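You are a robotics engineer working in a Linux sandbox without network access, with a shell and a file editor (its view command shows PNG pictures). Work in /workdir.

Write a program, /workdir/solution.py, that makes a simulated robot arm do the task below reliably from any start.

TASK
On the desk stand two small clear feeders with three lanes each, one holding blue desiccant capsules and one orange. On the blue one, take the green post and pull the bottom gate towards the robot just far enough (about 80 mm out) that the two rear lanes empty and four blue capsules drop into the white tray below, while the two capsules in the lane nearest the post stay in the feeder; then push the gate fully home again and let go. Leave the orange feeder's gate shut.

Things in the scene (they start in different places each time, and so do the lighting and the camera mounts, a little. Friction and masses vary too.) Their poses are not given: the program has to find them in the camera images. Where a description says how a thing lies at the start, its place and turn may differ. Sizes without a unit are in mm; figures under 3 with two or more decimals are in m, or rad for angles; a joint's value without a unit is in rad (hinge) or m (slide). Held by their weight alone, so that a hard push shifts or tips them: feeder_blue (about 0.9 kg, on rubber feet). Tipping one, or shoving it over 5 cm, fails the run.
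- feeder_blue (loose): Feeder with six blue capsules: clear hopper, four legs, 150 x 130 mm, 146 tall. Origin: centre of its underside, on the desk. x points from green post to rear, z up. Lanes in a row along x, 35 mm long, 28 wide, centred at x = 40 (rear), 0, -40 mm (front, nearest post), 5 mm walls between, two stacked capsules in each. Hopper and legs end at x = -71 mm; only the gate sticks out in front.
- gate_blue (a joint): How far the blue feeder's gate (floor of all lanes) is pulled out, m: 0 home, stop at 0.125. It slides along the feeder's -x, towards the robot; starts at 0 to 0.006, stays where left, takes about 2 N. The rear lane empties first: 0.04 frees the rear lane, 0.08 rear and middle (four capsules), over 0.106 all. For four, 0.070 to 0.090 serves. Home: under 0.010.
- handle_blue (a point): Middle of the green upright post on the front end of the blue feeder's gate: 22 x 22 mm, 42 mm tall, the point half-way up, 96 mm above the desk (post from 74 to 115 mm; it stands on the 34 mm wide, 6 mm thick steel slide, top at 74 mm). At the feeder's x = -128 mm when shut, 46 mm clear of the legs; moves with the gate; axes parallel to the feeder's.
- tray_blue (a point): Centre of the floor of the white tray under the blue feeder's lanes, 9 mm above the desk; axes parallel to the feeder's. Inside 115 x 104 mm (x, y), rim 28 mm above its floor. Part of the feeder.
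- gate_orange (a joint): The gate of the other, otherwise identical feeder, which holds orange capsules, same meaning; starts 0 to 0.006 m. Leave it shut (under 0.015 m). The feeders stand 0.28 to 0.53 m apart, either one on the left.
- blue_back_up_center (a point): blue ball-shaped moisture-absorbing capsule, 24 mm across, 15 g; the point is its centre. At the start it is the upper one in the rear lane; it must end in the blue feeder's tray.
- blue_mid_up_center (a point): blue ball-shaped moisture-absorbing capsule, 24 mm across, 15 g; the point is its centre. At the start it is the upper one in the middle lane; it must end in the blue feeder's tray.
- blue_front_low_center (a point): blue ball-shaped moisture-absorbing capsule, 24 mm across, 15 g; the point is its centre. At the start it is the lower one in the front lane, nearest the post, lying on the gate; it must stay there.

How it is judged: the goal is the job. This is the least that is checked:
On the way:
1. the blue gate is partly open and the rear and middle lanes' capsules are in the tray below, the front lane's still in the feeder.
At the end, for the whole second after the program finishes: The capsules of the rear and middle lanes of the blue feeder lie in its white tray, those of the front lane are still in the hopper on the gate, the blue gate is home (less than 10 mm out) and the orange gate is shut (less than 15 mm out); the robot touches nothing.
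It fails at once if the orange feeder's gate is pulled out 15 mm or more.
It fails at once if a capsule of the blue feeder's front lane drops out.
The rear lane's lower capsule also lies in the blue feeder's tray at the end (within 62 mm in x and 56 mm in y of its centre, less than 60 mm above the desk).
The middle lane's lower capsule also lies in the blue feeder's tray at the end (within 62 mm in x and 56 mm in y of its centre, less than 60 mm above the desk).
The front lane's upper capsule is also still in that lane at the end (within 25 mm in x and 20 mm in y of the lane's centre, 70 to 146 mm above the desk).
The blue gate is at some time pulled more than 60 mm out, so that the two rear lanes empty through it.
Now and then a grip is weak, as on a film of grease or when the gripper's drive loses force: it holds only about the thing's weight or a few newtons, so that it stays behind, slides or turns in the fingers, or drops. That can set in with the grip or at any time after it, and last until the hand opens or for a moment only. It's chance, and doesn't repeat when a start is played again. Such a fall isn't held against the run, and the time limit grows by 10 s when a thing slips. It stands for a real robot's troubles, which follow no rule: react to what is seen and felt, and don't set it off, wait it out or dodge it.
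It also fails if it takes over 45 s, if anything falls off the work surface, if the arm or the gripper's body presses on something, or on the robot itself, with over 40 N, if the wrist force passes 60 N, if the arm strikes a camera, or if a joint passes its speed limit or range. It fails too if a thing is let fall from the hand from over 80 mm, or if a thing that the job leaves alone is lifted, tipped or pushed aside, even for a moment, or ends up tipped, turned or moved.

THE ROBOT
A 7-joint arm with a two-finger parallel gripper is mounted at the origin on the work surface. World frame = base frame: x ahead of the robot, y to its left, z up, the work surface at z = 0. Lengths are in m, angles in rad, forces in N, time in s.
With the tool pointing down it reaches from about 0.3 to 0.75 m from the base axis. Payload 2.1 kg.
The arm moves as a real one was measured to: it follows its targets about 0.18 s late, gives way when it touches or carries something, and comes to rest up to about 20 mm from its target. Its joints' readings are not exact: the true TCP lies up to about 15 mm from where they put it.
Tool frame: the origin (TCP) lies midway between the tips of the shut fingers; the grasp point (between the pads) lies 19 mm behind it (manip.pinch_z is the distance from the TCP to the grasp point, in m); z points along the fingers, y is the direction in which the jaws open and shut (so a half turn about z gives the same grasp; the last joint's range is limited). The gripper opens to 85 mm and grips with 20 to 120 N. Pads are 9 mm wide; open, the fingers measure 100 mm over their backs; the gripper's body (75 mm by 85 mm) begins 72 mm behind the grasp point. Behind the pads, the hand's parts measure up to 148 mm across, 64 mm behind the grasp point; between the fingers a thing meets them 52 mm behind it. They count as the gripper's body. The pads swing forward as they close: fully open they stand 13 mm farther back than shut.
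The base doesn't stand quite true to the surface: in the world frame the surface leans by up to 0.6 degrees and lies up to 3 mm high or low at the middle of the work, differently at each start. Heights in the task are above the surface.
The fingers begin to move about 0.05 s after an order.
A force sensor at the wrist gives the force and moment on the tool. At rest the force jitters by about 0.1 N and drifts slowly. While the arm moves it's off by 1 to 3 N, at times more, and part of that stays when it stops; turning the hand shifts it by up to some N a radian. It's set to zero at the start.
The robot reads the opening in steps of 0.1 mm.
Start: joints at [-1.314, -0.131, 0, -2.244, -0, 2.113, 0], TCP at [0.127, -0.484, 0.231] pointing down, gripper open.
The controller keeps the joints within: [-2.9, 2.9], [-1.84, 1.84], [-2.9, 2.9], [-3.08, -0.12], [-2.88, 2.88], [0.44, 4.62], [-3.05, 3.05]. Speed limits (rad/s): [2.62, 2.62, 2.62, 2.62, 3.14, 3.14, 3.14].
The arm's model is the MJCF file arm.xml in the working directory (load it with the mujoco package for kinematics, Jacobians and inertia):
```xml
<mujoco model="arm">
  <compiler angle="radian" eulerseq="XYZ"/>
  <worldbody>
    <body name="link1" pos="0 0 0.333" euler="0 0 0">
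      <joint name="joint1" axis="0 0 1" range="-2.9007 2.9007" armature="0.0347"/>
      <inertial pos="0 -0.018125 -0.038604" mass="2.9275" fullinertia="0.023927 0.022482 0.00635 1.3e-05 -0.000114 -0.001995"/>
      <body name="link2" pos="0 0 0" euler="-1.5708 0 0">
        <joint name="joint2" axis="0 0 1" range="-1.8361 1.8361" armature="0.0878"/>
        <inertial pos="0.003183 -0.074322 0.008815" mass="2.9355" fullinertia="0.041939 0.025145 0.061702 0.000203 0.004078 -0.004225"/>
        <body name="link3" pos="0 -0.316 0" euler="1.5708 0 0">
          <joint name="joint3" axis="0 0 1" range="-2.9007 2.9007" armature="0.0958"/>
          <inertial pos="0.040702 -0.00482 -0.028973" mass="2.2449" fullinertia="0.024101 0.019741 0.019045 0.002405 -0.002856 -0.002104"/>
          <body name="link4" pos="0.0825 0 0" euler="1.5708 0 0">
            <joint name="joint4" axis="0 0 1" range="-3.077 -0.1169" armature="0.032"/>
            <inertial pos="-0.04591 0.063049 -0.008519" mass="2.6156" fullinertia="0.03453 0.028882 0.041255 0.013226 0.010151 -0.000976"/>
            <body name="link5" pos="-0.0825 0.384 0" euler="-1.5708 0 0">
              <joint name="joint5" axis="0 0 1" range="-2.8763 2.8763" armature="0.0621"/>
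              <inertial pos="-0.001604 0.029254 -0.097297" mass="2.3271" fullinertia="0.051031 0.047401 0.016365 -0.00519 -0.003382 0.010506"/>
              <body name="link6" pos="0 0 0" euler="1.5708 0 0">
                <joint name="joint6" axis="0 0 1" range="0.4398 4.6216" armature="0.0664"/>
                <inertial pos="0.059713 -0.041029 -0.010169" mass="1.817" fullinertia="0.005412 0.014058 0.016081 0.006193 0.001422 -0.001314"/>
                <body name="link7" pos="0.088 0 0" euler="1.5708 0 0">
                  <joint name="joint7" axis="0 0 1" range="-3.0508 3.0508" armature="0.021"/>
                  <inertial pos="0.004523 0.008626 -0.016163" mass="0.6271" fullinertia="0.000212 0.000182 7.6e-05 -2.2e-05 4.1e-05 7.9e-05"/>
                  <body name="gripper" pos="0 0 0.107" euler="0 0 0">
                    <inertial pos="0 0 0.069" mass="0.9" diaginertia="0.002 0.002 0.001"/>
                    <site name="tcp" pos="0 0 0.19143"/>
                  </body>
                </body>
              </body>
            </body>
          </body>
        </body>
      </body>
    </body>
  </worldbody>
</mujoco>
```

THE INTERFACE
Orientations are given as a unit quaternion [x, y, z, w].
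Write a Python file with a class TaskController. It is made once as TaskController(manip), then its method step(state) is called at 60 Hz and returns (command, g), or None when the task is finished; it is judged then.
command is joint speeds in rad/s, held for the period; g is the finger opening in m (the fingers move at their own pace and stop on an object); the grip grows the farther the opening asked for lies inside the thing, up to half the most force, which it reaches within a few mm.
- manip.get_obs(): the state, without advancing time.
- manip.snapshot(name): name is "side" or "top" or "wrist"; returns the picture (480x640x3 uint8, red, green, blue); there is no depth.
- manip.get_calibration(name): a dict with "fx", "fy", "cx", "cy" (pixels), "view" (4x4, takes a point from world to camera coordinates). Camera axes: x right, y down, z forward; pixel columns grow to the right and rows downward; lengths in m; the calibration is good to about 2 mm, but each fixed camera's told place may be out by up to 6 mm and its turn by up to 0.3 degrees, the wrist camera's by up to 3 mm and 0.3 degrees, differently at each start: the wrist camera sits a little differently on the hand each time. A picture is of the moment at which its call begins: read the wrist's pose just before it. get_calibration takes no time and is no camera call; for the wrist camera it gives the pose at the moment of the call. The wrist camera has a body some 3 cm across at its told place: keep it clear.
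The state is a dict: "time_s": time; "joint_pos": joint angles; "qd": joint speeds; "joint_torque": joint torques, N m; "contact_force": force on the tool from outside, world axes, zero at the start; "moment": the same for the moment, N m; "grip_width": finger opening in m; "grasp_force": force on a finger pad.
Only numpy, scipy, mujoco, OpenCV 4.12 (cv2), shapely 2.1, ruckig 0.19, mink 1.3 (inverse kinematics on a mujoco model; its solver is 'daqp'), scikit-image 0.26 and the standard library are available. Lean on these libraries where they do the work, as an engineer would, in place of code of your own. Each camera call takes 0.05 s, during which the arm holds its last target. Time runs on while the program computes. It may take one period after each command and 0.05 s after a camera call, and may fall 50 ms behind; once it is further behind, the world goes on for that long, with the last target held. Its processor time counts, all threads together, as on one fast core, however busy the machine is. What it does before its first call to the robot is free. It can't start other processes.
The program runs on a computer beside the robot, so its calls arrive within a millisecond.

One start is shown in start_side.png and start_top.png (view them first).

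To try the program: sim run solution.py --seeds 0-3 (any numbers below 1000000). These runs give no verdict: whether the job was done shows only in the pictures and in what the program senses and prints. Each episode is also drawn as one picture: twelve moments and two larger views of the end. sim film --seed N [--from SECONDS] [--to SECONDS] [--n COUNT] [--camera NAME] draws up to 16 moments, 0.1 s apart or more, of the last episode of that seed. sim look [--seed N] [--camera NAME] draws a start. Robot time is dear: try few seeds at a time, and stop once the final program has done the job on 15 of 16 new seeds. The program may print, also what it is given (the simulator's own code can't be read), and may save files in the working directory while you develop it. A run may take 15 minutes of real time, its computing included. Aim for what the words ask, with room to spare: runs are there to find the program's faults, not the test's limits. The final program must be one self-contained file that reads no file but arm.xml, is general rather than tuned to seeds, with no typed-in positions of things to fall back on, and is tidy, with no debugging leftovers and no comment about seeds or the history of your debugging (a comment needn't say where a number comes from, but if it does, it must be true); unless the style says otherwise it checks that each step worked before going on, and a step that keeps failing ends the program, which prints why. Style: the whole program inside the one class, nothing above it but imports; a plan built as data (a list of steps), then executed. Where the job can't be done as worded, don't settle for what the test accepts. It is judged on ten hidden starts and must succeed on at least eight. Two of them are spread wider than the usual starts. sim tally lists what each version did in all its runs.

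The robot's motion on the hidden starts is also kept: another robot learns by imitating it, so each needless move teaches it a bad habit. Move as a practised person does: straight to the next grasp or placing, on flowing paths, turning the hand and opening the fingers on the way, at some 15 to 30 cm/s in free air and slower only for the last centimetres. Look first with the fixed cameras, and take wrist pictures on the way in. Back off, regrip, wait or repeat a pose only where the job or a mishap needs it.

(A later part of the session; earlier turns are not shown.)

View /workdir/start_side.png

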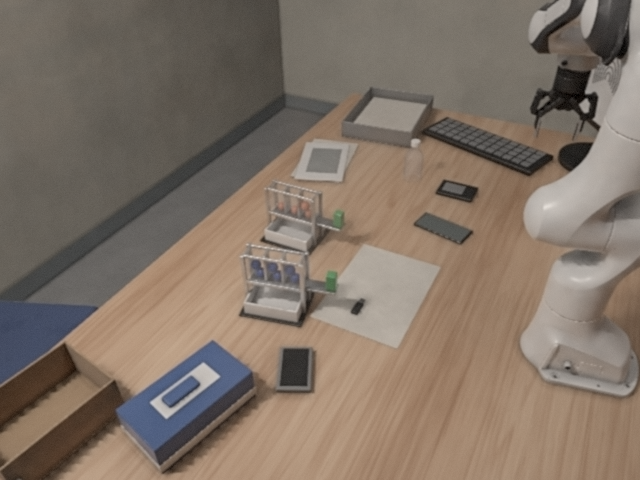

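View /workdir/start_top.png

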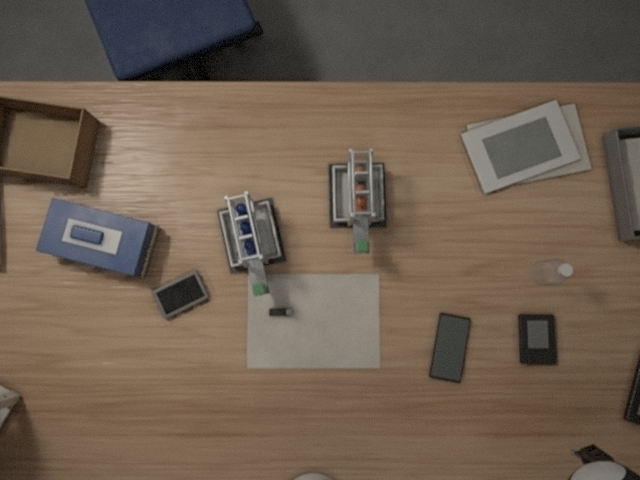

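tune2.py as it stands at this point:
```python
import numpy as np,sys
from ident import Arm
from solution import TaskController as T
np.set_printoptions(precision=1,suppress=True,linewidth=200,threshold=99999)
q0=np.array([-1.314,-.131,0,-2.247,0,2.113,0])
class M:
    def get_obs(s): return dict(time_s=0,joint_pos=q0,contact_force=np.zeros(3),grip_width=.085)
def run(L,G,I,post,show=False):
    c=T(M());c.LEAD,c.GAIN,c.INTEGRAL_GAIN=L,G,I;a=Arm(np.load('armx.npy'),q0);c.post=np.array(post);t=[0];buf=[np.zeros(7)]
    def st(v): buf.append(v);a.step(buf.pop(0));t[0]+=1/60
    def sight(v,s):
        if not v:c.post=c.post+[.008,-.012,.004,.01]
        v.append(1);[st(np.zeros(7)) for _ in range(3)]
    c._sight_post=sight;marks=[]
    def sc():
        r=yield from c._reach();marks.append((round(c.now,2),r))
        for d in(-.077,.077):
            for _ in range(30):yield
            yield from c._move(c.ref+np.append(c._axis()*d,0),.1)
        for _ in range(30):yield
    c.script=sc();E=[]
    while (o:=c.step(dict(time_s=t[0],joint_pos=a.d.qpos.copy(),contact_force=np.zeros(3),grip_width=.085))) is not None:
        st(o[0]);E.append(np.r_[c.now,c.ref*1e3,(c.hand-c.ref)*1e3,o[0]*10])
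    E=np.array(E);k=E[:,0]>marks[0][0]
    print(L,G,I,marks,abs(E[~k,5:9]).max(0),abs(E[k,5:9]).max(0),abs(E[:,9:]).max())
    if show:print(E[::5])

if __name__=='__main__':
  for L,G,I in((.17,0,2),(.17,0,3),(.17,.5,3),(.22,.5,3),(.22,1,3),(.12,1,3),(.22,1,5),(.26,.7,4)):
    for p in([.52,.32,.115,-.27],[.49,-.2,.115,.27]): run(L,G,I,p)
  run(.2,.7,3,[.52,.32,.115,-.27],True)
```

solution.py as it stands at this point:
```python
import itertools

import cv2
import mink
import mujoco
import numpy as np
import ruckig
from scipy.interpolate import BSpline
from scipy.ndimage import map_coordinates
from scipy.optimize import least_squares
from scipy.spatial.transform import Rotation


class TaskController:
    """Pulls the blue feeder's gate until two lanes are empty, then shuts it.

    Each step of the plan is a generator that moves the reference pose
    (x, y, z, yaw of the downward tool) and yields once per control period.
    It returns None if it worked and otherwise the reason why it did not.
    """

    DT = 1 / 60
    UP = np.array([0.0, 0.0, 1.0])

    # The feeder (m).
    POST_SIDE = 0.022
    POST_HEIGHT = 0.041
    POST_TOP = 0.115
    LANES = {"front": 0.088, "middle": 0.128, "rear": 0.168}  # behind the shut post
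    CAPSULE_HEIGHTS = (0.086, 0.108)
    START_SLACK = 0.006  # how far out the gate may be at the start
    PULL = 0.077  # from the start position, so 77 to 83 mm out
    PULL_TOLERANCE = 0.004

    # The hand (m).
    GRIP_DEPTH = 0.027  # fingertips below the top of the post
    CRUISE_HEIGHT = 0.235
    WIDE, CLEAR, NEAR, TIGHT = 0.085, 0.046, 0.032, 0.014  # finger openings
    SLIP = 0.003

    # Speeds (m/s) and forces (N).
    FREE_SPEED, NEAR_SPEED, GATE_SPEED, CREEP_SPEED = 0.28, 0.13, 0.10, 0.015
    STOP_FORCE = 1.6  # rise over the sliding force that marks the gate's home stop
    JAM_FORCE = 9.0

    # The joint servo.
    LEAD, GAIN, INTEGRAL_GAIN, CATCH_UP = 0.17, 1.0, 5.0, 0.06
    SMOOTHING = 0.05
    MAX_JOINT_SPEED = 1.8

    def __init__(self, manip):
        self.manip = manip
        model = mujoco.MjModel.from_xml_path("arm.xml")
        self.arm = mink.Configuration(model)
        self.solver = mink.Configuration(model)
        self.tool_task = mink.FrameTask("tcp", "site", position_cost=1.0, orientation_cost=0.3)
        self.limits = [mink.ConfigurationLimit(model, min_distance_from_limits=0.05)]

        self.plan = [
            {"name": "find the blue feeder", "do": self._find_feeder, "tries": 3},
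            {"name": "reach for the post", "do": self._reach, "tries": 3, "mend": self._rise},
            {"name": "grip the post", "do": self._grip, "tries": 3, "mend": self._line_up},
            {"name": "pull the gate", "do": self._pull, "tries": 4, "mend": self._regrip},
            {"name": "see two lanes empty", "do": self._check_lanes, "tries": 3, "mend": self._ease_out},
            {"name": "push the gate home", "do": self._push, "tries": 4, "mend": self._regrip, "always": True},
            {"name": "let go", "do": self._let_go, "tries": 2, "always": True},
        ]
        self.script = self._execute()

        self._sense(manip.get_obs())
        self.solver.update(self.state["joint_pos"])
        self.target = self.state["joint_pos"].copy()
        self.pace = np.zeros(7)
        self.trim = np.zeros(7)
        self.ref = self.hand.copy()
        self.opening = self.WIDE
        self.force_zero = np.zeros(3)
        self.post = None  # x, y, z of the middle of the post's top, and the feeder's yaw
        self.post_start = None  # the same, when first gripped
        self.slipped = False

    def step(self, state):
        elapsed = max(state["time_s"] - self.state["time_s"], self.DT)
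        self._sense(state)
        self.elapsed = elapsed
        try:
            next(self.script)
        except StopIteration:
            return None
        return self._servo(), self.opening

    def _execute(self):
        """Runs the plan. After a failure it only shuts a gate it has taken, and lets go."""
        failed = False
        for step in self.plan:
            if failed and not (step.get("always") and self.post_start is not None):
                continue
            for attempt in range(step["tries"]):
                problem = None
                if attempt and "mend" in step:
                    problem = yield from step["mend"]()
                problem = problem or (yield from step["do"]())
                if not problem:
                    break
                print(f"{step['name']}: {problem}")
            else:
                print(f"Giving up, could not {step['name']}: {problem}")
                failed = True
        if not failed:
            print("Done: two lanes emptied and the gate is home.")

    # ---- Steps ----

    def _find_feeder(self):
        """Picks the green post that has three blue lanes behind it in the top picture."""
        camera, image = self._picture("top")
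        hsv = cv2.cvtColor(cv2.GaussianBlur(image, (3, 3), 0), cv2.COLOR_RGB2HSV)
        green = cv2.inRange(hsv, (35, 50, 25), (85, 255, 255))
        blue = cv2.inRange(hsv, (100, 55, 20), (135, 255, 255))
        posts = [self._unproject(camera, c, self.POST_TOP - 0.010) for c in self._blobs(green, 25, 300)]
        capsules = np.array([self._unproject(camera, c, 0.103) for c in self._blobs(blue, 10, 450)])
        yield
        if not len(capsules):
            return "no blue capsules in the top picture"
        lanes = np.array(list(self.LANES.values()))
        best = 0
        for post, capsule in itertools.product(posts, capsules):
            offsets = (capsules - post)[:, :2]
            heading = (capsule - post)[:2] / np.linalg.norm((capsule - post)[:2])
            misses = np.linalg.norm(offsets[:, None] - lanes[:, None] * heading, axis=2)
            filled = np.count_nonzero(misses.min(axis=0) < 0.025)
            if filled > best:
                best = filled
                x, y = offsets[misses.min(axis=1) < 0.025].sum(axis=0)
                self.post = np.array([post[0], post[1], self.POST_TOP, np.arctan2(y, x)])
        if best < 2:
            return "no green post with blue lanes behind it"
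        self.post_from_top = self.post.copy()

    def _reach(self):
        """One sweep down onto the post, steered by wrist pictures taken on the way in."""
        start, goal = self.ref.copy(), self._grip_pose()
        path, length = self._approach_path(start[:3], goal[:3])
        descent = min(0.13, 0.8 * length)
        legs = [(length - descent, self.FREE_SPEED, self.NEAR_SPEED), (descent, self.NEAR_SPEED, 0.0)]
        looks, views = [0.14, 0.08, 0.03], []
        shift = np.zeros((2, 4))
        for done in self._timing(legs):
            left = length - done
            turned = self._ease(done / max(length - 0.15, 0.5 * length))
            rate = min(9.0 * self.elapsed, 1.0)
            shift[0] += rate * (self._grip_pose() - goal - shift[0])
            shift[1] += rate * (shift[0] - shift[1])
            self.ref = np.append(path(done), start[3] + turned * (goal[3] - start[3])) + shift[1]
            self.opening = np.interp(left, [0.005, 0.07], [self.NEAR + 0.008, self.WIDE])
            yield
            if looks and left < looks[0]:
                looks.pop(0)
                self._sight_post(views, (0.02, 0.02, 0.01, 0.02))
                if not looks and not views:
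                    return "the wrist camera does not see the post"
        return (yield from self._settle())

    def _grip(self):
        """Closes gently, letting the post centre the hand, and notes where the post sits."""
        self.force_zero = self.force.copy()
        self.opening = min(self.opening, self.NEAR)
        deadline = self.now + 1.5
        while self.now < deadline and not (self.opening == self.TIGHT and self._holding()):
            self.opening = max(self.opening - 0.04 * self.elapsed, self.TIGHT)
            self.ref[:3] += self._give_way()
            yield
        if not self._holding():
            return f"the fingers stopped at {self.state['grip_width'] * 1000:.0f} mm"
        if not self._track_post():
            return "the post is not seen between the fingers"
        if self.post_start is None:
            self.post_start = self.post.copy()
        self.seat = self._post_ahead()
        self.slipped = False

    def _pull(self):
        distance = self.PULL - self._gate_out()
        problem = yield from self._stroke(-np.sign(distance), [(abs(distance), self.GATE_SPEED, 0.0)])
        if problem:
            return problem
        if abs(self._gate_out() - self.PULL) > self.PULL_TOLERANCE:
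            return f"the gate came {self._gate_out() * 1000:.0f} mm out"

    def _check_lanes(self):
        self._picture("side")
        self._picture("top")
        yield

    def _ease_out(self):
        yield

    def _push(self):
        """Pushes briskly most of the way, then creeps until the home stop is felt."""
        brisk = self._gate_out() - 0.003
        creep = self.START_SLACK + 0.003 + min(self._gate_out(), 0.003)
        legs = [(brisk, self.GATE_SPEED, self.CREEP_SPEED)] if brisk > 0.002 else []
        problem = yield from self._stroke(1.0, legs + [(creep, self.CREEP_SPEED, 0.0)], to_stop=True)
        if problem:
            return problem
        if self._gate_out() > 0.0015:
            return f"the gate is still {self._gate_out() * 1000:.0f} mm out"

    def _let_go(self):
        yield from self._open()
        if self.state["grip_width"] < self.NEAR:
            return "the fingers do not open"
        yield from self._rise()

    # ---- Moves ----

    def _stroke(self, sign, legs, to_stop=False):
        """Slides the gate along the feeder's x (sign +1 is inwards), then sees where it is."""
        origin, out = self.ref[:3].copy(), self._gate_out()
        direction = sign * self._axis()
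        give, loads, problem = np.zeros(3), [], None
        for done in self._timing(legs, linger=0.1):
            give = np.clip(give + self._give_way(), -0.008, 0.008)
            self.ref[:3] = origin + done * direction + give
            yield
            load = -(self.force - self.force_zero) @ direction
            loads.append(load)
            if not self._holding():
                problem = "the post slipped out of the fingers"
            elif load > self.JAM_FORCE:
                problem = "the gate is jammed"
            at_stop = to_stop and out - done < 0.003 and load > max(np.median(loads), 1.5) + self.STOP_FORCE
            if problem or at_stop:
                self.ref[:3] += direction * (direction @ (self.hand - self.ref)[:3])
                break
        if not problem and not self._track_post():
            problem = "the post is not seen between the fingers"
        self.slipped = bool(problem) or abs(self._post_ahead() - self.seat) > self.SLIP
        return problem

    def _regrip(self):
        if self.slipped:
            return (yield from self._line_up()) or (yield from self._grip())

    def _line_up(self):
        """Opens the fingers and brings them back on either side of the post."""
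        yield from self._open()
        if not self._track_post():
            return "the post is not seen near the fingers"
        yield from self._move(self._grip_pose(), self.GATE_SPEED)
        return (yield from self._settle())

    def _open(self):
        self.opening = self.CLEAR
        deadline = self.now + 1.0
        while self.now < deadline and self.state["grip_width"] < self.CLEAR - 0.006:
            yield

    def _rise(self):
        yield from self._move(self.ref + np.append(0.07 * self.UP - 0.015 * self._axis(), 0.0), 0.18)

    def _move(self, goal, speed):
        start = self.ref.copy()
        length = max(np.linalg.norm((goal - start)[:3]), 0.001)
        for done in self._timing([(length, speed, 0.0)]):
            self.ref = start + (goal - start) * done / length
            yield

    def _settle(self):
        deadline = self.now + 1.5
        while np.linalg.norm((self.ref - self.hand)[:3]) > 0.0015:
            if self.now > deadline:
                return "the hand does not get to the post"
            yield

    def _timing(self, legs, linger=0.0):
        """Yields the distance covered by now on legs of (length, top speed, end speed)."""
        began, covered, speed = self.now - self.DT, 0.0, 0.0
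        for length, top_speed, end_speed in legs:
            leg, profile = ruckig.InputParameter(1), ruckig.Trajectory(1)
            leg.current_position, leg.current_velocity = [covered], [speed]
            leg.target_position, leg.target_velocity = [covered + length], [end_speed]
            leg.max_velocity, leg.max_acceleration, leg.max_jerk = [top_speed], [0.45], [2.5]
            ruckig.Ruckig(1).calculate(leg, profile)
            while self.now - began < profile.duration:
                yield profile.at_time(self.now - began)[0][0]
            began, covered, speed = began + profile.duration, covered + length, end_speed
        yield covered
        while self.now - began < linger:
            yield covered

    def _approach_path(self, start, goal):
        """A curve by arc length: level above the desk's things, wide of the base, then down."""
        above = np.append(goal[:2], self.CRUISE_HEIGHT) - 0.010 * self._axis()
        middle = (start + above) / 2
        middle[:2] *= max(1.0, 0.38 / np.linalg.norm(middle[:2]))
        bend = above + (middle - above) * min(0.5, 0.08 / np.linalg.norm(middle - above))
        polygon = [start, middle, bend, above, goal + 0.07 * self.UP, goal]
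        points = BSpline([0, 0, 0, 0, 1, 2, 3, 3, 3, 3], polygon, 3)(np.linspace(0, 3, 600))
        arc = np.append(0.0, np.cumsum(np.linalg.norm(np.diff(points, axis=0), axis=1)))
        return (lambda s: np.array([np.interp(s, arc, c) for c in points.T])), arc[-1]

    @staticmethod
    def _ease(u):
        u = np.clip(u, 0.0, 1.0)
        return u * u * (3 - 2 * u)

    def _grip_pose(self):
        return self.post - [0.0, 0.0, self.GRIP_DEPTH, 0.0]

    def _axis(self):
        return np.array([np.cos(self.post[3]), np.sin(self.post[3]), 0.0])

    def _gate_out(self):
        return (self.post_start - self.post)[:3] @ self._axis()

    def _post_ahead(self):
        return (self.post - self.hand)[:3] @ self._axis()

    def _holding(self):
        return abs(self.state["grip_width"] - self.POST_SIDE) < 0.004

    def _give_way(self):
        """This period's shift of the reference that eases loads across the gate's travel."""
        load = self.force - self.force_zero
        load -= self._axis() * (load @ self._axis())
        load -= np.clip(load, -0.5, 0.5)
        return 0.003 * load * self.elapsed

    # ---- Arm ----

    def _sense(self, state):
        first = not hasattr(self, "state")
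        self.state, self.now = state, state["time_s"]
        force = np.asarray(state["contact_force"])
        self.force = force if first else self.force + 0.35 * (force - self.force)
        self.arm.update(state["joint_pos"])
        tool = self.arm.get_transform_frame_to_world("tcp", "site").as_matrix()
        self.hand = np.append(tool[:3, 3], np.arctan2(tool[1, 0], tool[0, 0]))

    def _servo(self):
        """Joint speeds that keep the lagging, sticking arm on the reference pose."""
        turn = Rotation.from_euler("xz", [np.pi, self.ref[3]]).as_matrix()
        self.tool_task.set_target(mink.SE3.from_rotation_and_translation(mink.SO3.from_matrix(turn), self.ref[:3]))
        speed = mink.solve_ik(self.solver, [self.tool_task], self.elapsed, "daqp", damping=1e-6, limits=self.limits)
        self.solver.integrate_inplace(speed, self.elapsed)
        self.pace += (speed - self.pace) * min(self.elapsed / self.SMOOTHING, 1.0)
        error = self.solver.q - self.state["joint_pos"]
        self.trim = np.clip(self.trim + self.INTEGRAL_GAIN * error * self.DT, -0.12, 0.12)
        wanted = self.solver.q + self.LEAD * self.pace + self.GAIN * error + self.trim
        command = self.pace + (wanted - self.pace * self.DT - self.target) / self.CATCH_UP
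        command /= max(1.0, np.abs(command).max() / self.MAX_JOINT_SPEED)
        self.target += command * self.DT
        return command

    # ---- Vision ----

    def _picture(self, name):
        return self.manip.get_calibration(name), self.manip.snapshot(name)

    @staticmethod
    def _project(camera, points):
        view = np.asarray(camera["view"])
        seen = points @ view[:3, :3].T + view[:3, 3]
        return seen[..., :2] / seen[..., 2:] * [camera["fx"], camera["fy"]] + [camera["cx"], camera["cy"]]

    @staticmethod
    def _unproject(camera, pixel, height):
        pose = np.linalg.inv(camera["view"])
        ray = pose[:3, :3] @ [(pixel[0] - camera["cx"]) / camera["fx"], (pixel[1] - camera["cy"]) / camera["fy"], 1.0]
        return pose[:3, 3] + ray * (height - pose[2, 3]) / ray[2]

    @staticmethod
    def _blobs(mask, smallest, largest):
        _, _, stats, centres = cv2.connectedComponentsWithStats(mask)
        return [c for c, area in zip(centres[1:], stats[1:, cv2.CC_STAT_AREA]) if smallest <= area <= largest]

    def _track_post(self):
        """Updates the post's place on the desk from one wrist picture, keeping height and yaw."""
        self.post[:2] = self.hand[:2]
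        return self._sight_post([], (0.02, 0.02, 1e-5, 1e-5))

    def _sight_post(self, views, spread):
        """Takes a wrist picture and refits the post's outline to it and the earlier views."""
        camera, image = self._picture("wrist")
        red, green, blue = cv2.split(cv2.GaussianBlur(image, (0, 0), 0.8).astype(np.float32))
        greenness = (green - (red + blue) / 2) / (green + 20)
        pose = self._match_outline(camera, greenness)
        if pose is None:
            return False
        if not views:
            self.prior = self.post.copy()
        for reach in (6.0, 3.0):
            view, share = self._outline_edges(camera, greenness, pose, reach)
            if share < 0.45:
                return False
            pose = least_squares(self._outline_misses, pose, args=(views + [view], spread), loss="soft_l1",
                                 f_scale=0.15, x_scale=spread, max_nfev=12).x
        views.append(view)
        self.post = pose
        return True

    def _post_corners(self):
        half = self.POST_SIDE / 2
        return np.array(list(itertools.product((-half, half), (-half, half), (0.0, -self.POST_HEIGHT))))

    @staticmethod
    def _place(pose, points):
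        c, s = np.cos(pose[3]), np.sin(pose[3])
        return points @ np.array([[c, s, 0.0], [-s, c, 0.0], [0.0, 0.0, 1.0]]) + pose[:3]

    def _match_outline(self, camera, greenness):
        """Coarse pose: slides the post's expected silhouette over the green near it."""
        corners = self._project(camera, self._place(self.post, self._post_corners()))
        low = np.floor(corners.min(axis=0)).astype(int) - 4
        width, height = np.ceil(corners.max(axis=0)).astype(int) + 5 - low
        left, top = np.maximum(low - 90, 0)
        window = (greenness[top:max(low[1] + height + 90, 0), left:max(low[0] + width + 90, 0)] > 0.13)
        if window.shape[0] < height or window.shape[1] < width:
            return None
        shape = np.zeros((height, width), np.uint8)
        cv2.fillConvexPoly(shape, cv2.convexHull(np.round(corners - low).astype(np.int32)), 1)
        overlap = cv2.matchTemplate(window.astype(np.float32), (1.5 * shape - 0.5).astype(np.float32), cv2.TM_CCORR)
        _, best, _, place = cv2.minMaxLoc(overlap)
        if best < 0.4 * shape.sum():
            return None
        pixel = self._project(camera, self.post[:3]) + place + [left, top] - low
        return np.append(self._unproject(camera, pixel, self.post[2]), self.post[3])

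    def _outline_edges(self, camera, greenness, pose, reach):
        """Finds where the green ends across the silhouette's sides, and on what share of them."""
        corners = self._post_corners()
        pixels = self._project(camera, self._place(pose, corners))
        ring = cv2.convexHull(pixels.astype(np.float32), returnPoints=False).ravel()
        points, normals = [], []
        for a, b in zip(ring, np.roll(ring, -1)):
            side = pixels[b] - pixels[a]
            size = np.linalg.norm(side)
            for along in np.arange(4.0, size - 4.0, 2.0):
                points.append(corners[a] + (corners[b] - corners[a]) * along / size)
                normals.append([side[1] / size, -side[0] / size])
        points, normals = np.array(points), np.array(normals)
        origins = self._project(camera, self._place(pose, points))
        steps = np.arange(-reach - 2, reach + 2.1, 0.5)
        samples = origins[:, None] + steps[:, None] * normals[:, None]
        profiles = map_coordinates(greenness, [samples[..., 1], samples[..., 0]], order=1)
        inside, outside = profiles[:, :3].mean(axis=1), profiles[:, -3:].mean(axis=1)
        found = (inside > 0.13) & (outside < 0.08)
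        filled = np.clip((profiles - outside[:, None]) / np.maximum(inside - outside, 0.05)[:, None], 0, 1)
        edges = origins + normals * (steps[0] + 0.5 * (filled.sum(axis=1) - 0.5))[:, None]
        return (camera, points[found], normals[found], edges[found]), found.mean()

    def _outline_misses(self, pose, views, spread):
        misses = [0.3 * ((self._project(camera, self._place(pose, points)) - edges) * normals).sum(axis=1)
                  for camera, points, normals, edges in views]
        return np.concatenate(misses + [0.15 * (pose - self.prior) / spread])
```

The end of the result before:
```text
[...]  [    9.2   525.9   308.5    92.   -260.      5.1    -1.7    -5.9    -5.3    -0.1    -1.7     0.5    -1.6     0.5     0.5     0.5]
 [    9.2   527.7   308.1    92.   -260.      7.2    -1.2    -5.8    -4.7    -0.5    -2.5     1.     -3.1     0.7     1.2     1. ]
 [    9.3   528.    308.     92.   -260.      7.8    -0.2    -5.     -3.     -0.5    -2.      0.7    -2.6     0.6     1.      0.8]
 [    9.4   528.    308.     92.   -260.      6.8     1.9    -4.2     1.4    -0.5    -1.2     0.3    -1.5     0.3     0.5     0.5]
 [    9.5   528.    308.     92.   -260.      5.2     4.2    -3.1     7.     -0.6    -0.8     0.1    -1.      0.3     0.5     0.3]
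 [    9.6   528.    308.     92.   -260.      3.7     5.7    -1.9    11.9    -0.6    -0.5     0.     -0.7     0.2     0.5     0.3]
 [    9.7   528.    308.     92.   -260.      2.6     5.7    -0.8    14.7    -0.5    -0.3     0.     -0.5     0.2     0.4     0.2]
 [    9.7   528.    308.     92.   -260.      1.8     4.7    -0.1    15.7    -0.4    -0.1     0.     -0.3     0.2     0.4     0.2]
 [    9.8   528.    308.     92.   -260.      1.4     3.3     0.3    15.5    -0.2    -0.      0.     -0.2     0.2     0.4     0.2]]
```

```bash
cd /workdir; python - <<'E'
import re
s=open('solution.py').read()
a=s.index("    def _servo(self):");b=s.index("    # ---- Vision")
s=s[:a]+'''    def _servo(self):
        """Joint speeds for the reference pose, plus feedback against the joints' friction."""
        turn = Rotation.from_euler("xz", [np.pi, self.ref[3]]).as_matrix()
        self.tool_task.set_target(mink.SE3.from_rotation_and_translation(mink.SO3.from_matrix(turn), self.ref[:3]))
        speed = mink.solve_ik(self.solver, [self.tool_task, self.elbow_task], self.DT, "daqp",
                              damping=1e-6, limits=self.limits)
        self.solver.integrate_inplace(speed, self.DT)
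        error = self.expected - self.state["joint_pos"]
        command = speed + self.POSITION_GAIN * error + self.SPEED_GAIN * (self.expected_speed - self.state["qd"])
        return command / max(1.0, np.abs(command).max() / self.MAX_JOINT_SPEED)

    def _expect(self, elapsed):
        """Advances the model of where the joints should be, given that they follow late."""
        for _ in range(round(elapsed / self.DT)):
            wanted_speed = (self.solver.q - self.expected) / self.LAG
            self.expected_speed += (wanted_speed - self.expected_speed) * self.DT / self.INERTIA_LAG
            self.expected += self.expected_speed * self.DT

'''+s[b:]
s=s.replace("""    LEAD, GAIN, INTEGRAL_GAIN, CATCH_UP = 0.17, 1.0, 5.0, 0.06
    SMOOTHING = 0.05
""","""    LAG, INERTIA_LAG = 0.20, 0.08
    POSITION_GAIN, SPEED_GAIN = 4.0, 1.0
""")
s=s.replace("""        self.target = self.state["joint_pos"].copy()
        self.pace = np.zeros(7)
        self.trim = np.zeros(7)
""","""        self.elbow_task.set_target(self.state["joint_pos"])
        self.expected, self.expected_speed = self.state["joint_pos"].copy(), np.zeros(7)
""")
s=s.replace("        self.limits =","        self.elbow_task = mink.PostureTask(model, cost=[0, 0, 0.1, 0, 0, 0, 0])\n        self.limits =")
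s=s.replace("""        elapsed = max(state["time_s"] - self.state["time_s"], self.DT)
        self._sense(state)
        self.elapsed = elapsed
""","""        self._expect(state["time_s"] - self.now)
        self._sense(state)
""")
s=s.replace("""            rate = min(9.0 * self.elapsed, 1.0)
            shift[0] += rate *""","""            shift[0] += 0.13 *""").replace("shift[1] += rate *","shift[1] += 0.13 *").replace("self.elapsed","self.DT")
a=s.index("    def _timing(");b=s.index("    def _approach_path")
s=s[:a]+'''    def _timing(self, legs, linger=0.0):
        """Yields the distance covered in each period on legs of (length, top speed, end speed)."""
        clock, covered, speed = self.DT, 0.0, 0.0
        for length, top_speed, end_speed in legs:
            leg, profile = ruckig.InputParameter(1), ruckig.Trajectory(1)
            leg.current_position, leg.current_velocity = [covered], [speed]
            leg.target_position, leg.target_velocity = [covered + length], [end_speed]
            leg.max_velocity, leg.max_acceleration, leg.max_jerk = [top_speed], [0.4], [2.0]
            leg.min_acceleration = [-0.25]
            ruckig.Ruckig(1).calculate(leg, profile)
            while clock < profile.duration:
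                yield profile.at_time(clock)[0][0]
                clock += self.DT
            clock, covered, speed = clock - profile.duration, covered + length, end_speed
        yield from [covered] * (1 + round(linger / self.DT))

'''+s[b:]
s=s.replace("linger=0.1)","linger=0.3)")
s=s.replace("""        bend = above + (middle - above) * min(0.5, 0.08 / np.linalg.norm(middle - above))
""","""        bend = above + (middle - above) * min(0.5, 0.12 / np.linalg.norm(middle - above))
""").replace("goal + 0.07 * self.UP, goal]","goal + 0.06 * self.UP, goal]")
open('solution.py','w').write(s)
s=open('tune2.py').read()
s=s[:s.index('if __name')].replace("c.LEAD,c.GAIN,c.INTEGRAL_GAIN","c.LAG,c.SPEED_GAIN,c.POSITION_GAIN").replace("joint_pos=a.d.qpos.copy(),","joint_pos=a.d.qpos.copy(),qd=a.d.qvel.copy(),")
s=s.replace("st(o[0]);E.append(np.r_[c.now,c.ref*1e3,(c.hand-c.ref)*1e3,o[0]*10])","st(o[0]);c.arm.update(c.expected);X=c.arm.get_transform_frame_to_world('tcp','site').as_matrix();X=np.r_[X[:3,3],np.arctan2(X[1,0],X[0,0])];E.append(np.r_[c.now,c.hand*1e3,(c.hand-X)*1e3,o[0]*10])").replace("E[::5]","E[150::7]")
s+='''
if __name__=='__main__':
  for L,G,I in((.2,0,2),(.2,.5,3),(.2,1,3),(.2,1,5),(.2,2,6),(.24,1,4),(.24,2,6),(.17,2,6)):
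    for p in([.52,.32,.115,-.27],[.49,-.2,.115,.27]): run(L,G,I,p)
  run(.22,1.5,5,[.52,.32,.115,-.27],True)
'''
open('tune2.py','w').write(s)
E
OMP_NUM_THREADS=1 python tune2.py
```

```text
0.2 0 2 [(6.07, None)] [10.4  8.8  6.3 12.9] [ 8.5  2.6  3.3 27.9] 7.897808639986623
0.2 0 2 [(4.57, None)] [ 9.5  7.4  2.9 38.8] [ 9.   1.7  4.  27.3] 10.380459584298947
0.2 0.5 3 [(5.3, None)] [7.7 6.3 3.4 9.7] [ 6.5  1.7  2.7 20. ] 7.921240222369029
0.2 0.5 3 [(3.73, None)] [ 5.8  5.3  1.8 34.2] [ 6.6  1.   3.  19.2] 10.309825095055585
0.2 1 3 [(5.33, None)] [6.6 5.1 2.5 8.9] [ 5.9  1.8  2.7 15.6] 7.916756299094599
0.2 1 3 [(3.75, None)] [ 4.7  4.4  1.3 28.6] [ 6.   0.9  3.1 15.6] 10.12957573591038
0.2 1 5 [(5.32, None)] [5.7 4.6 2.8 9.5] [ 5.2  1.6  2.7 14.3] 7.911431560874468
0.2 1 5 [(3.75, None)] [ 4.1  3.9  1.6 30.1] [ 5.1  1.1  3.  14. ] 10.178454216225013
0.2 2 6 [(5.32, None)] [4.4 3.3 1.8 8.1] [ 4.   1.1  2.  10.8] 7.944284778477021
0.2 2 6 [(3.75, None)] [ 3.4  3.   1.8 24.7] [ 4.   0.8  2.2 10.6] 10.174363031831195
0.24 1 4 [(5.65, None)] [4.4 3.7 2.4 8.1] [ 4.6  2.2  2.8 15.7] 7.808480641255424
0.24 1 4 [(4.08, None)] [ 3.8  3.5  2.2 16. ] [ 4.6  1.5  3.2 15.5] 9.599710784988499
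0.24 2 6 [(5.48, None)] [3.3 2.6 1.6 6.4] [ 3.5  1.5  2.1 11.3] 7.851559459405733
0.24 2 6 [(3.92, None)] [ 2.5  2.8  2.3 12.8] [ 3.5  1.1  2.4 11.1] 9.694060460756114
0.17 2 6 [(5.27, None)] [5.3 4.  1.9 9.4] [ 4.4  0.8  1.7 10.2] 8.005222928181432
0.17 2 6 [(3.7, None)] [ 4.1  3.4  2.1 32.7] [ 4.3  0.7  1.9 10.2] 10.545211117984737
0.22 1.5 5 [(5.42, None)] [4.4 3.5 1.9 7.6] [ 4.3  1.6  2.4 12.9] 7.885707328908774
[[   2.5  377.   -32.7  233.7 -636.7   -3.    -0.3    0.7   -0.7    6.4    3.4    0.1    3.    -0.     0.7    1.9]
 [   2.6  392.3   -3.5  233.  -581.2   -1.1   -0.8   -0.3   -0.8    5.9    3.2    0.1    3.4   -0.     0.2    1.8]
 [   2.7  406.3   26.4  232.  -528.    -0.1   -0.9   -1.6   -0.7    5.5    3.9    0.1    4.2   -0.     0.1    1.7]
 [   2.8  418.7   56.8  232.1 -478.    -0.1   -0.8   -1.8   -0.5    5.1    4.9    0.1    4.9   -0.     0.1    1.7]
 [   3.   430.    87.2  233.2 -431.9   -0.6   -0.8   -0.9   -0.4    4.8    5.6    0.1    5.6   -0.    -0.2    1.8]
 [   3.1  441.   117.8  234.3 -390.5   -0.9   -0.9   -0.1   -0.4    4.4    5.8    0.1    6.1   -0.    -0.6    2. ]
 [   3.2  452.2  148.7  234.6 -354.5   -0.5   -0.9   -0.    -0.4    3.8    5.2    0.     6.1   -0.    -1.2    2. ]
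 [   3.3  463.5  179.3  234.  -324.7    0.4   -0.5   -0.7   -0.3    3.1    4.4   -0.     5.5   -0.    -1.3    2. ]
 [   3.4  473.4  208.2  232.7 -301.9    0.7   -0.2   -1.6   -0.     2.6    4.    -0.1    4.8   -0.    -0.4    2. ]
 [   3.5  482.1  234.4  231.4 -286.     0.5   -0.2   -1.9    0.4    2.1    3.8   -0.1    4.    -0.     0.     1.8]
 [   3.7  489.8  257.4  229.3 -276.2    0.4   -0.1   -1.5    0.9    1.5    3.6   -0.1    3.    -0.     0.6    1.4]
 [   3.8  498.3  282.6  223.  -269.3   -0.2   -0.1   -1.3    2.     0.3    2.9   -0.2    1.9    0.     1.5    0.1]
 [   3.9  502.9  293.   216.9 -266.6   -1.    -0.7   -1.2    2.6    0.1    2.6   -0.2    0.6    0.     2.6   -0.2]
 [   4.1  508.9  299.5  209.1 -265.2   -0.7   -0.9   -0.5    1.8    0.1    2.4   -0.1    0.1    0.     2.1   -0.3]
 [   4.2  514.9  303.5  198.3 -265.2   -0.1   -0.7   -0.3   -0.5    0.     2.1   -0.1   -0.3    0.     2.3   -0.5]
 [   4.3  520.7  306.8  179.8 -265.5   -0.1    0.1   -1.2   -3.3   -0.1    1.5   -0.1   -1.     0.     2.8   -0.6]
 [   4.5  523.4  308.2  167.8 -265.9    0.1    0.7   -1.2   -4.7   -0.1    1.5   -0.1   -1.5    0.     3.2   -0.6]
 [   4.6  526.1  309.2  156.  -266.5    0.9    1.3    0.1   -5.8   -0.1    1.4   -0.    -2.1    0.     3.7   -0.6]
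 [   4.7  529.3  310.1  136.8 -267.4    2.4    2.     0.6   -7.2   -0.1    0.8    0.    -1.8    0.     2.8   -0.5]
 [   4.9  530.1  310.1  123.9 -267.7    2.6    1.9   -0.5   -7.6   -0.1    0.7    0.    -0.9    0.     1.7   -0.5]
 [   5.   529.7  309.5  112.6 -267.4    1.9    1.4   -1.    -7.4   -0.     0.8    0.    -0.2    0.1    1.    -0.4]
 [   5.1  529.   308.8  104.  -266.5    1.     0.7   -0.7   -6.5   -0.     0.5    0.    -0.1    0.1    0.7   -0.2]
 [   5.2  528.5  308.3   98.1 -265.1    0.5    0.3   -0.1   -5.1   -0.     0.1    0.    -0.1    0.1    0.4   -0.1]
 [   5.3  528.3  308.1   94.7 -263.7    0.3    0.1    0.2   -3.7   -0.     0.     0.    -0.1    0.1    0.3   -0.1]
 [   5.4  528.3  307.9   93.1 -262.5    0.3   -0.1    0.3   -2.5   -0.     0.     0.    -0.1    0.1    0.2   -0. ]
 [   5.6  528.2  307.8   92.5 -261.5    0.2   -0.2    0.3   -1.5   -0.     0.     0.    -0.     0.1    0.1    0. ]
 [   5.7  528.3  307.8   92.1 -260.7    0.3   -0.2    0.2   -0.7   -0.    -0.     0.    -0.     0.1   -0.     0. ]
 [   5.8  528.3  307.8   91.9 -260.1    0.3   -0.2   -0.1   -0.1   -0.    -0.1    0.    -0.     0.1   -0.1    0. ]
 [   5.9  528.3  307.7   91.7 -259.6    0.3   -0.3   -0.2    0.4   -0.    -0.1    0.     0.     0.1   -0.1    0. ]
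 [   6.   528.3  307.7   91.6 -259.1    0.3   -0.3   -0.4    0.9    0.2   -0.4    0.    -0.5    0.1    0.1    0.3]
 [   6.1  528.1  307.8   91.5 -258.6    0.7   -0.3   -0.5    1.4    0.8   -1.4   -0.    -2.     0.1    0.7    0.9]
 [   6.3  526.9  308.4   91.1 -256.8    1.9   -0.4   -0.9    3.2    1.3   -2.5   -0.    -3.6    0.1    1.3    1.9]
 [   6.4  522.3  310.2   90.4 -251.     2.7   -0.1   -1.6    9.     1.3   -2.5   -0.    -3.4    0.     1.     2.7]
 [   6.5  513.7  312.9   90.2 -247.9    2.3    0.4   -1.8   12.1    1.1   -1.8   -0.    -2.5    0.     0.7    1.4]
 [   6.6  502.3  316.    90.9 -250.8    0.9    0.7   -1.1    9.2    1.1   -1.3   -0.    -2.2   -0.     0.9    1.2]
 [   6.7  490.4  318.8   92.1 -253.    -0.1    0.6    0.     7.     1.2   -1.1   -0.    -2.    -0.     0.9    1.3]
 [   6.8  479.2  321.3   92.6 -254.7   -0.4    0.2    0.6    5.3    0.9   -0.8   -0.    -1.4   -0.     0.5    1. ]
 [   7.   469.3  323.6   92.4 -255.9   -0.5   -0.     0.4    4.1    0.5   -0.5   -0.    -0.7   -0.     0.2    0.6]
 [   7.1  461.6  325.5   92.  -256.8   -0.6   -0.1    0.     3.2    0.2   -0.1   -0.    -0.1   -0.     0.     0.2]
 [   7.2  456.8  326.6   92.  -257.5   -0.5   -0.2   -0.     2.5    0.1    0.1   -0.     0.    -0.     0.     0.1]
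 [   7.3  454.6  327.    92.1 -258.5   -0.3   -0.5    0.1    1.5    0.2    0.1   -0.     0.    -0.     0.     0.1]
 [   7.4  453.8  327.1   92.1 -259.4   -0.1   -0.6    0.1    0.6    0.1    0.    -0.     0.1   -0.    -0.1    0. ]
 [   7.5  453.3  327.3   92.  -260.    -0.2   -0.5    0.    -0.     0.     0.1   -0.     0.2   -0.    -0.1   -0. ]
 [   7.7  453.1  327.5   92.  -260.5   -0.4   -0.3   -0.    -0.5   -0.     0.1   -0.     0.2   -0.    -0.1   -0.1]
 [   7.8  453.   327.6   92.  -260.9   -0.6   -0.2    0.    -0.9   -0.2    0.3   -0.     0.5   -0.    -0.2   -0.3]
 [   7.9  453.   327.6   92.1 -261.5   -1.    -0.1    0.1   -1.5   -0.8    1.1    0.     1.7   -0.    -0.7   -1. ]
 [   8.   453.8  327.    92.2 -263.2   -2.3   -0.2    0.2   -3.2   -1.6    2.4    0.2    3.6   -0.    -1.4   -2. ]
 [   8.1  456.9  324.9   92.8 -269.    -4.2   -0.9    0.8   -9.    -1.5    3.3    0.1    4.6   -0.    -2.    -2.9]
 [   8.2  465.1  322.5   94.1 -272.6   -3.9   -1.3    2.1  -12.6   -1.2    2.7    0.1    3.6   -0.    -1.6   -1.5]
 [   8.4  476.3  319.7   94.3 -269.6   -2.5   -1.6    2.2   -9.6   -1.1    1.6    0.1    2.4   -0.    -0.5   -1.2]
 [   8.5  488.6  317.3   92.9 -267.4   -1.    -1.2    0.9   -7.4   -1.2    1.     0.1    2.1   -0.    -1.    -1.2]
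 [   8.6  500.5  315.    91.3 -265.7   -0.1   -0.5   -0.7   -5.7   -0.9    0.7    0.1    1.7   -0.    -1.    -0.9]
 [   8.7  510.7  312.5   90.7 -264.5    0.1   -0.3   -1.3   -4.5   -0.5    0.6    0.1    1.1   -0.    -0.5   -0.5]
 [   8.8  518.6  310.2   91.2 -263.7    0.1   -0.4   -0.8   -3.7   -0.2    0.4    0.1    0.4   -0.    -0.    -0.2]
 [   9.   523.8  308.8   91.8 -262.9    0.1   -0.4   -0.2   -2.9   -0.1    0.2    0.1    0.1    0.    -0.    -0.1]
 [   9.1  526.4  308.3   92.  -262.    -0.1   -0.1   -0.    -2.    -0.2    0.     0.1    0.1    0.    -0.1   -0.1]
 [   9.2  527.4  308.2   91.9 -261.    -0.2    0.1   -0.1   -1.    -0.1   -0.     0.1   -0.     0.    -0.    -0. ]
 [   9.3  527.9  308.2   91.8 -260.2   -0.     0.2   -0.2   -0.2   -0.1   -0.1    0.1   -0.1    0.     0.     0.1]
 [   9.4  528.3  308.1   91.8 -259.7    0.2    0.1   -0.2    0.3   -0.    -0.1    0.1   -0.2    0.     0.1    0.1]]
```

```bash
cd /workdir; python - <<'E'
s=open('solution.py').read()
def R(a,b):
    global s
    assert a in s,a
    s=s.replace(a,b)
R("= 0.20, 0.08","= 0.21, 0.08");R("= 4.0, 1.0","= 5.0, 1.5")
R("        looks, views = [0.14, 0.08, 0.03], []\n","        looks, sightings = [0.125, 0.075, 0.040], 0  # heights above the grip\n")
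R("            left = length - done\n","            height = self.hand[2] - self._grip_pose()[2]\n")
R("np.interp(left, [0.005, 0.07], [self.NEAR + 0.008, self.WIDE])","np.interp(height, [0.005, 0.085], [self.NEAR, self.WIDE])")
R("looks and left < looks[0]","looks and height < looks[0] and length - done < 0.2")
R("""                self._sight_post(views, (0.02, 0.02, 0.01, 0.02))
                if not looks and not views:""","""                sightings += self._sight_post((0.02, 0.02, 0.01, 0.01))
                if len(looks) < 2 and not sightings:""")
R("self._sight_post([], (","self._sight_post((")
R("def _sight_post(self, views, spread)","def _sight_post(self, spread)")
R("refits the post's outline to it and the earlier views.","refits the post's outline; spread is how far its pose may be off.")
R("""        if not views:
            self.prior = self.post.copy()
""","")
R("args=(views + [view], spread)","args=(camera, *view, spread)")
R("""        views.append(view)
""","""        if abs(pose[2] - self.POST_TOP) > 0.025:
            return False
""")
R("return (camera, points[found]","return (points[found]")
s=s[:s.index("    def _outline_misses")]+'''    def _outline_misses(self, pose, camera, points, normals, edges, spread):
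        misses = ((self._project(camera, self._place(pose, points)) - edges) * normals).sum(axis=1)
        return np.append(misses, (pose - self.post) / spread)
'''
R("f_scale=0.15","f_scale=0.5")
R("""                self.ref[:3] += direction * (direction @ (self.hand - self.ref)[:3])
""","""                lead = direction * (direction @ (self.ref - self.hand)[:3])
                for _ in range(6):
                    self.ref[:3] -= lead / 6
                    yield
""")
R("        self.post_from_top = self.post.copy()\n","")
open('solution.py','w').write(s)
E
cat > wrap.txt <<'E'

import pickle,time
_B=TaskController
class TaskController(_B):
    def __init__(s,m):
        s.L=[];s.P=[];s.N='';np.set_printoptions(precision=1,suppress=True);super().__init__(m)
        for st in s.plan: st['do']=s.w(st['name'],st['do'])
    def w(s,n,f):
        def g():
            s.N=n;s.fm=np.zeros(3);r=yield from f()
            print('%.2f'%s.now,n,'|',r,'| out',None if s.post_start is None else round(s._gate_out()*1e3,1),'ahead %.1f'%(s._post_ahead()*1e3) if s.post is not None else '','w %.1f'%(s.state['grip_width']*1e3),'Fmax',s.fm);return r
        return g
    def _picture(s,n):
        r=super()._picture(n);s.P.append((n,s.N,s.now,r[0],r[1],None if s.post is None else s.post.copy()));return r
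    def _sight_post(s,sp):
        r=super()._sight_post(sp)
        if s.N.startswith('reach') or not r: print('   sight',r,s.post*1e3)
        return r
    def step(s,st):
        r=super().step(st)
        if s.post is not None:
            a=s._axis();B=np.array([a,np.cross([0,0,1],a),[0,0,1]]);F=B@(s.force-s.force_zero);s.fm=np.maximum(s.fm,abs(F))
            s.L.append((s.N,s.now,B@(s.hand-s._grip_pose())[:3],B@(s.ref-s.hand)[:3],F,st['grip_width'],st['grasp_force'],None if r is None else r[0],st['moment'],s.hand.copy()))
        if r is None: pickle.dump((s.L,s.P),open('data/r_%d_%d.pkl'%(s.post[0]*1e3,s.post[1]*1e3),'wb'));print('file r_%d_%d'%(s.post[0]*1e3,s.post[1]*1e3))
        return r
E
cat > show.py <<'E'
import sys,pickle,numpy as np
np.set_printoptions(precision=1,suppress=True,linewidth=200)
L,P=pickle.load(open('data/'+sys.argv[1]+'.pkl','rb'));k=[i for i,l in enumerate(L) if l[0].startswith('grip')][0]
for l in L[k-30::int(sys.argv[2])]: print(l[0][:5],'%.2f'%l[1],l[2]*1e3,l[3]*1e3,l[4],'%.1f %.0f'%(l[5]*1e3,l[6]),'Mz %.2f'%l[8][2],None if l[7] is None else '%.2f'%abs(l[7]).max())
E
cat solution.py wrap.txt > dev.py; sim run dev.py --seeds 0-1
```

```text
seed 0: ran (18.12 s)
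  peaks (forces smoothed over 0.04 s; joint_speed as a share of its limit): {'wrist_N': 9.47, 'joint_speed': 0.34}
  printed:
    0.07 find the blue feeder | None | out None ahead 182.6 w 85.4 Fmax [0. 0. 0.]
       sight True [ 537.6  309.   105.1 -255.5]
       sight True [ 533.8  310.4  109.2 -293.2]
       sight True [ 532.8  311.7  109.5 -303.2]
    6.83 reach for the post | the hand does not get to the post | out None ahead -1.1 w 32.0 Fmax [6.1 4.2 4.7]
    reach for the post: the hand does not get to the post
       sight True [ 533.2  310.   110.1 -304.8]
       sight True [ 533.7  310.   109.4 -307.4]
       sight True [ 532.9  311.7  109.6 -309.6]
    10.37 reach for the post | None | out None ahead -0.6 w 34.3 Fmax [5.2 3.9 2.5]
    10.83 grip the post | None | out 0.0 ahead -0.3 w 20.3 Fmax [1.7 3.6 8.1]
    12.45 pull the gate | None | out 78.5 ahead -0.6 w 20.3 Fmax [2.9 3.2 4.8]
    12.62 see two lanes empty | None | out 78.5 ahead -0.5 w 20.3 Fmax [0.6 2.  0.5]
    13.90 push the gate home | the gate is still 6 mm out | out 6.2 ahead -0.3 w 20.3 Fmax [4.4 2.4 4.4]
    push the gate home: the gate is still 6 mm out
    15.42 push the gate home | None | out 0.4 ahead -0.2 w 20.3 Fmax [3.5 1.7 3.3]
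    16.82 let go | None | out 0.4 ahead 10.7 w 46.0 Fmax [2.7 1.3 1.8]
    Done: two lanes emptied and the gate is home.
    file r_534_312
seed 1: ran (11.07 s)
  peaks (forces smoothed over 0.04 s; joint_speed as a share of its limit): {'wrist_N': 4.35, 'joint_speed': 0.31}
  printed:
    0.07 find the blue feeder | None | out None ahead 422.5 w 85.4 Fmax [0. 0. 0.]
       sight True [ 500.4 -224.3  113.7  252.5]
       sight True [ 500.3 -221.7  113.6  252.6]
       sight True [ 500.9 -220.   113.2  263.4]
    4.27 reach for the post | None | out None ahead -0.6 w 32.0 Fmax [3.6 5.8 1.7]
    4.73 grip the post | None | out 0.0 ahead 1.5 w 20.3 Fmax [1.3 2.7 2.2]
    6.35 pull the gate | None | out 77.4 ahead 1.5 w 20.3 Fmax [3.1 1.7 1.8]
    6.52 see two lanes empty | None | out 77.4 ahead 1.5 w 20.3 Fmax [0.4 0.  0.1]
    8.37 push the gate home | None | out -3.7 ahead 1.5 w 20.3 Fmax [3.8 1.6 2.9]
    9.77 let go | None | out -3.7 ahead 17.1 w 46.0 Fmax [3.7 0.7 1. ]
    Done: two lanes emptied and the gate is home.
    file r_505_-216
seed 0 drawn, picture: /workdir/pics/film_10_0.png
seed 1 drawn, picture: /workdir/pics/film_10_1.png
2 run
```

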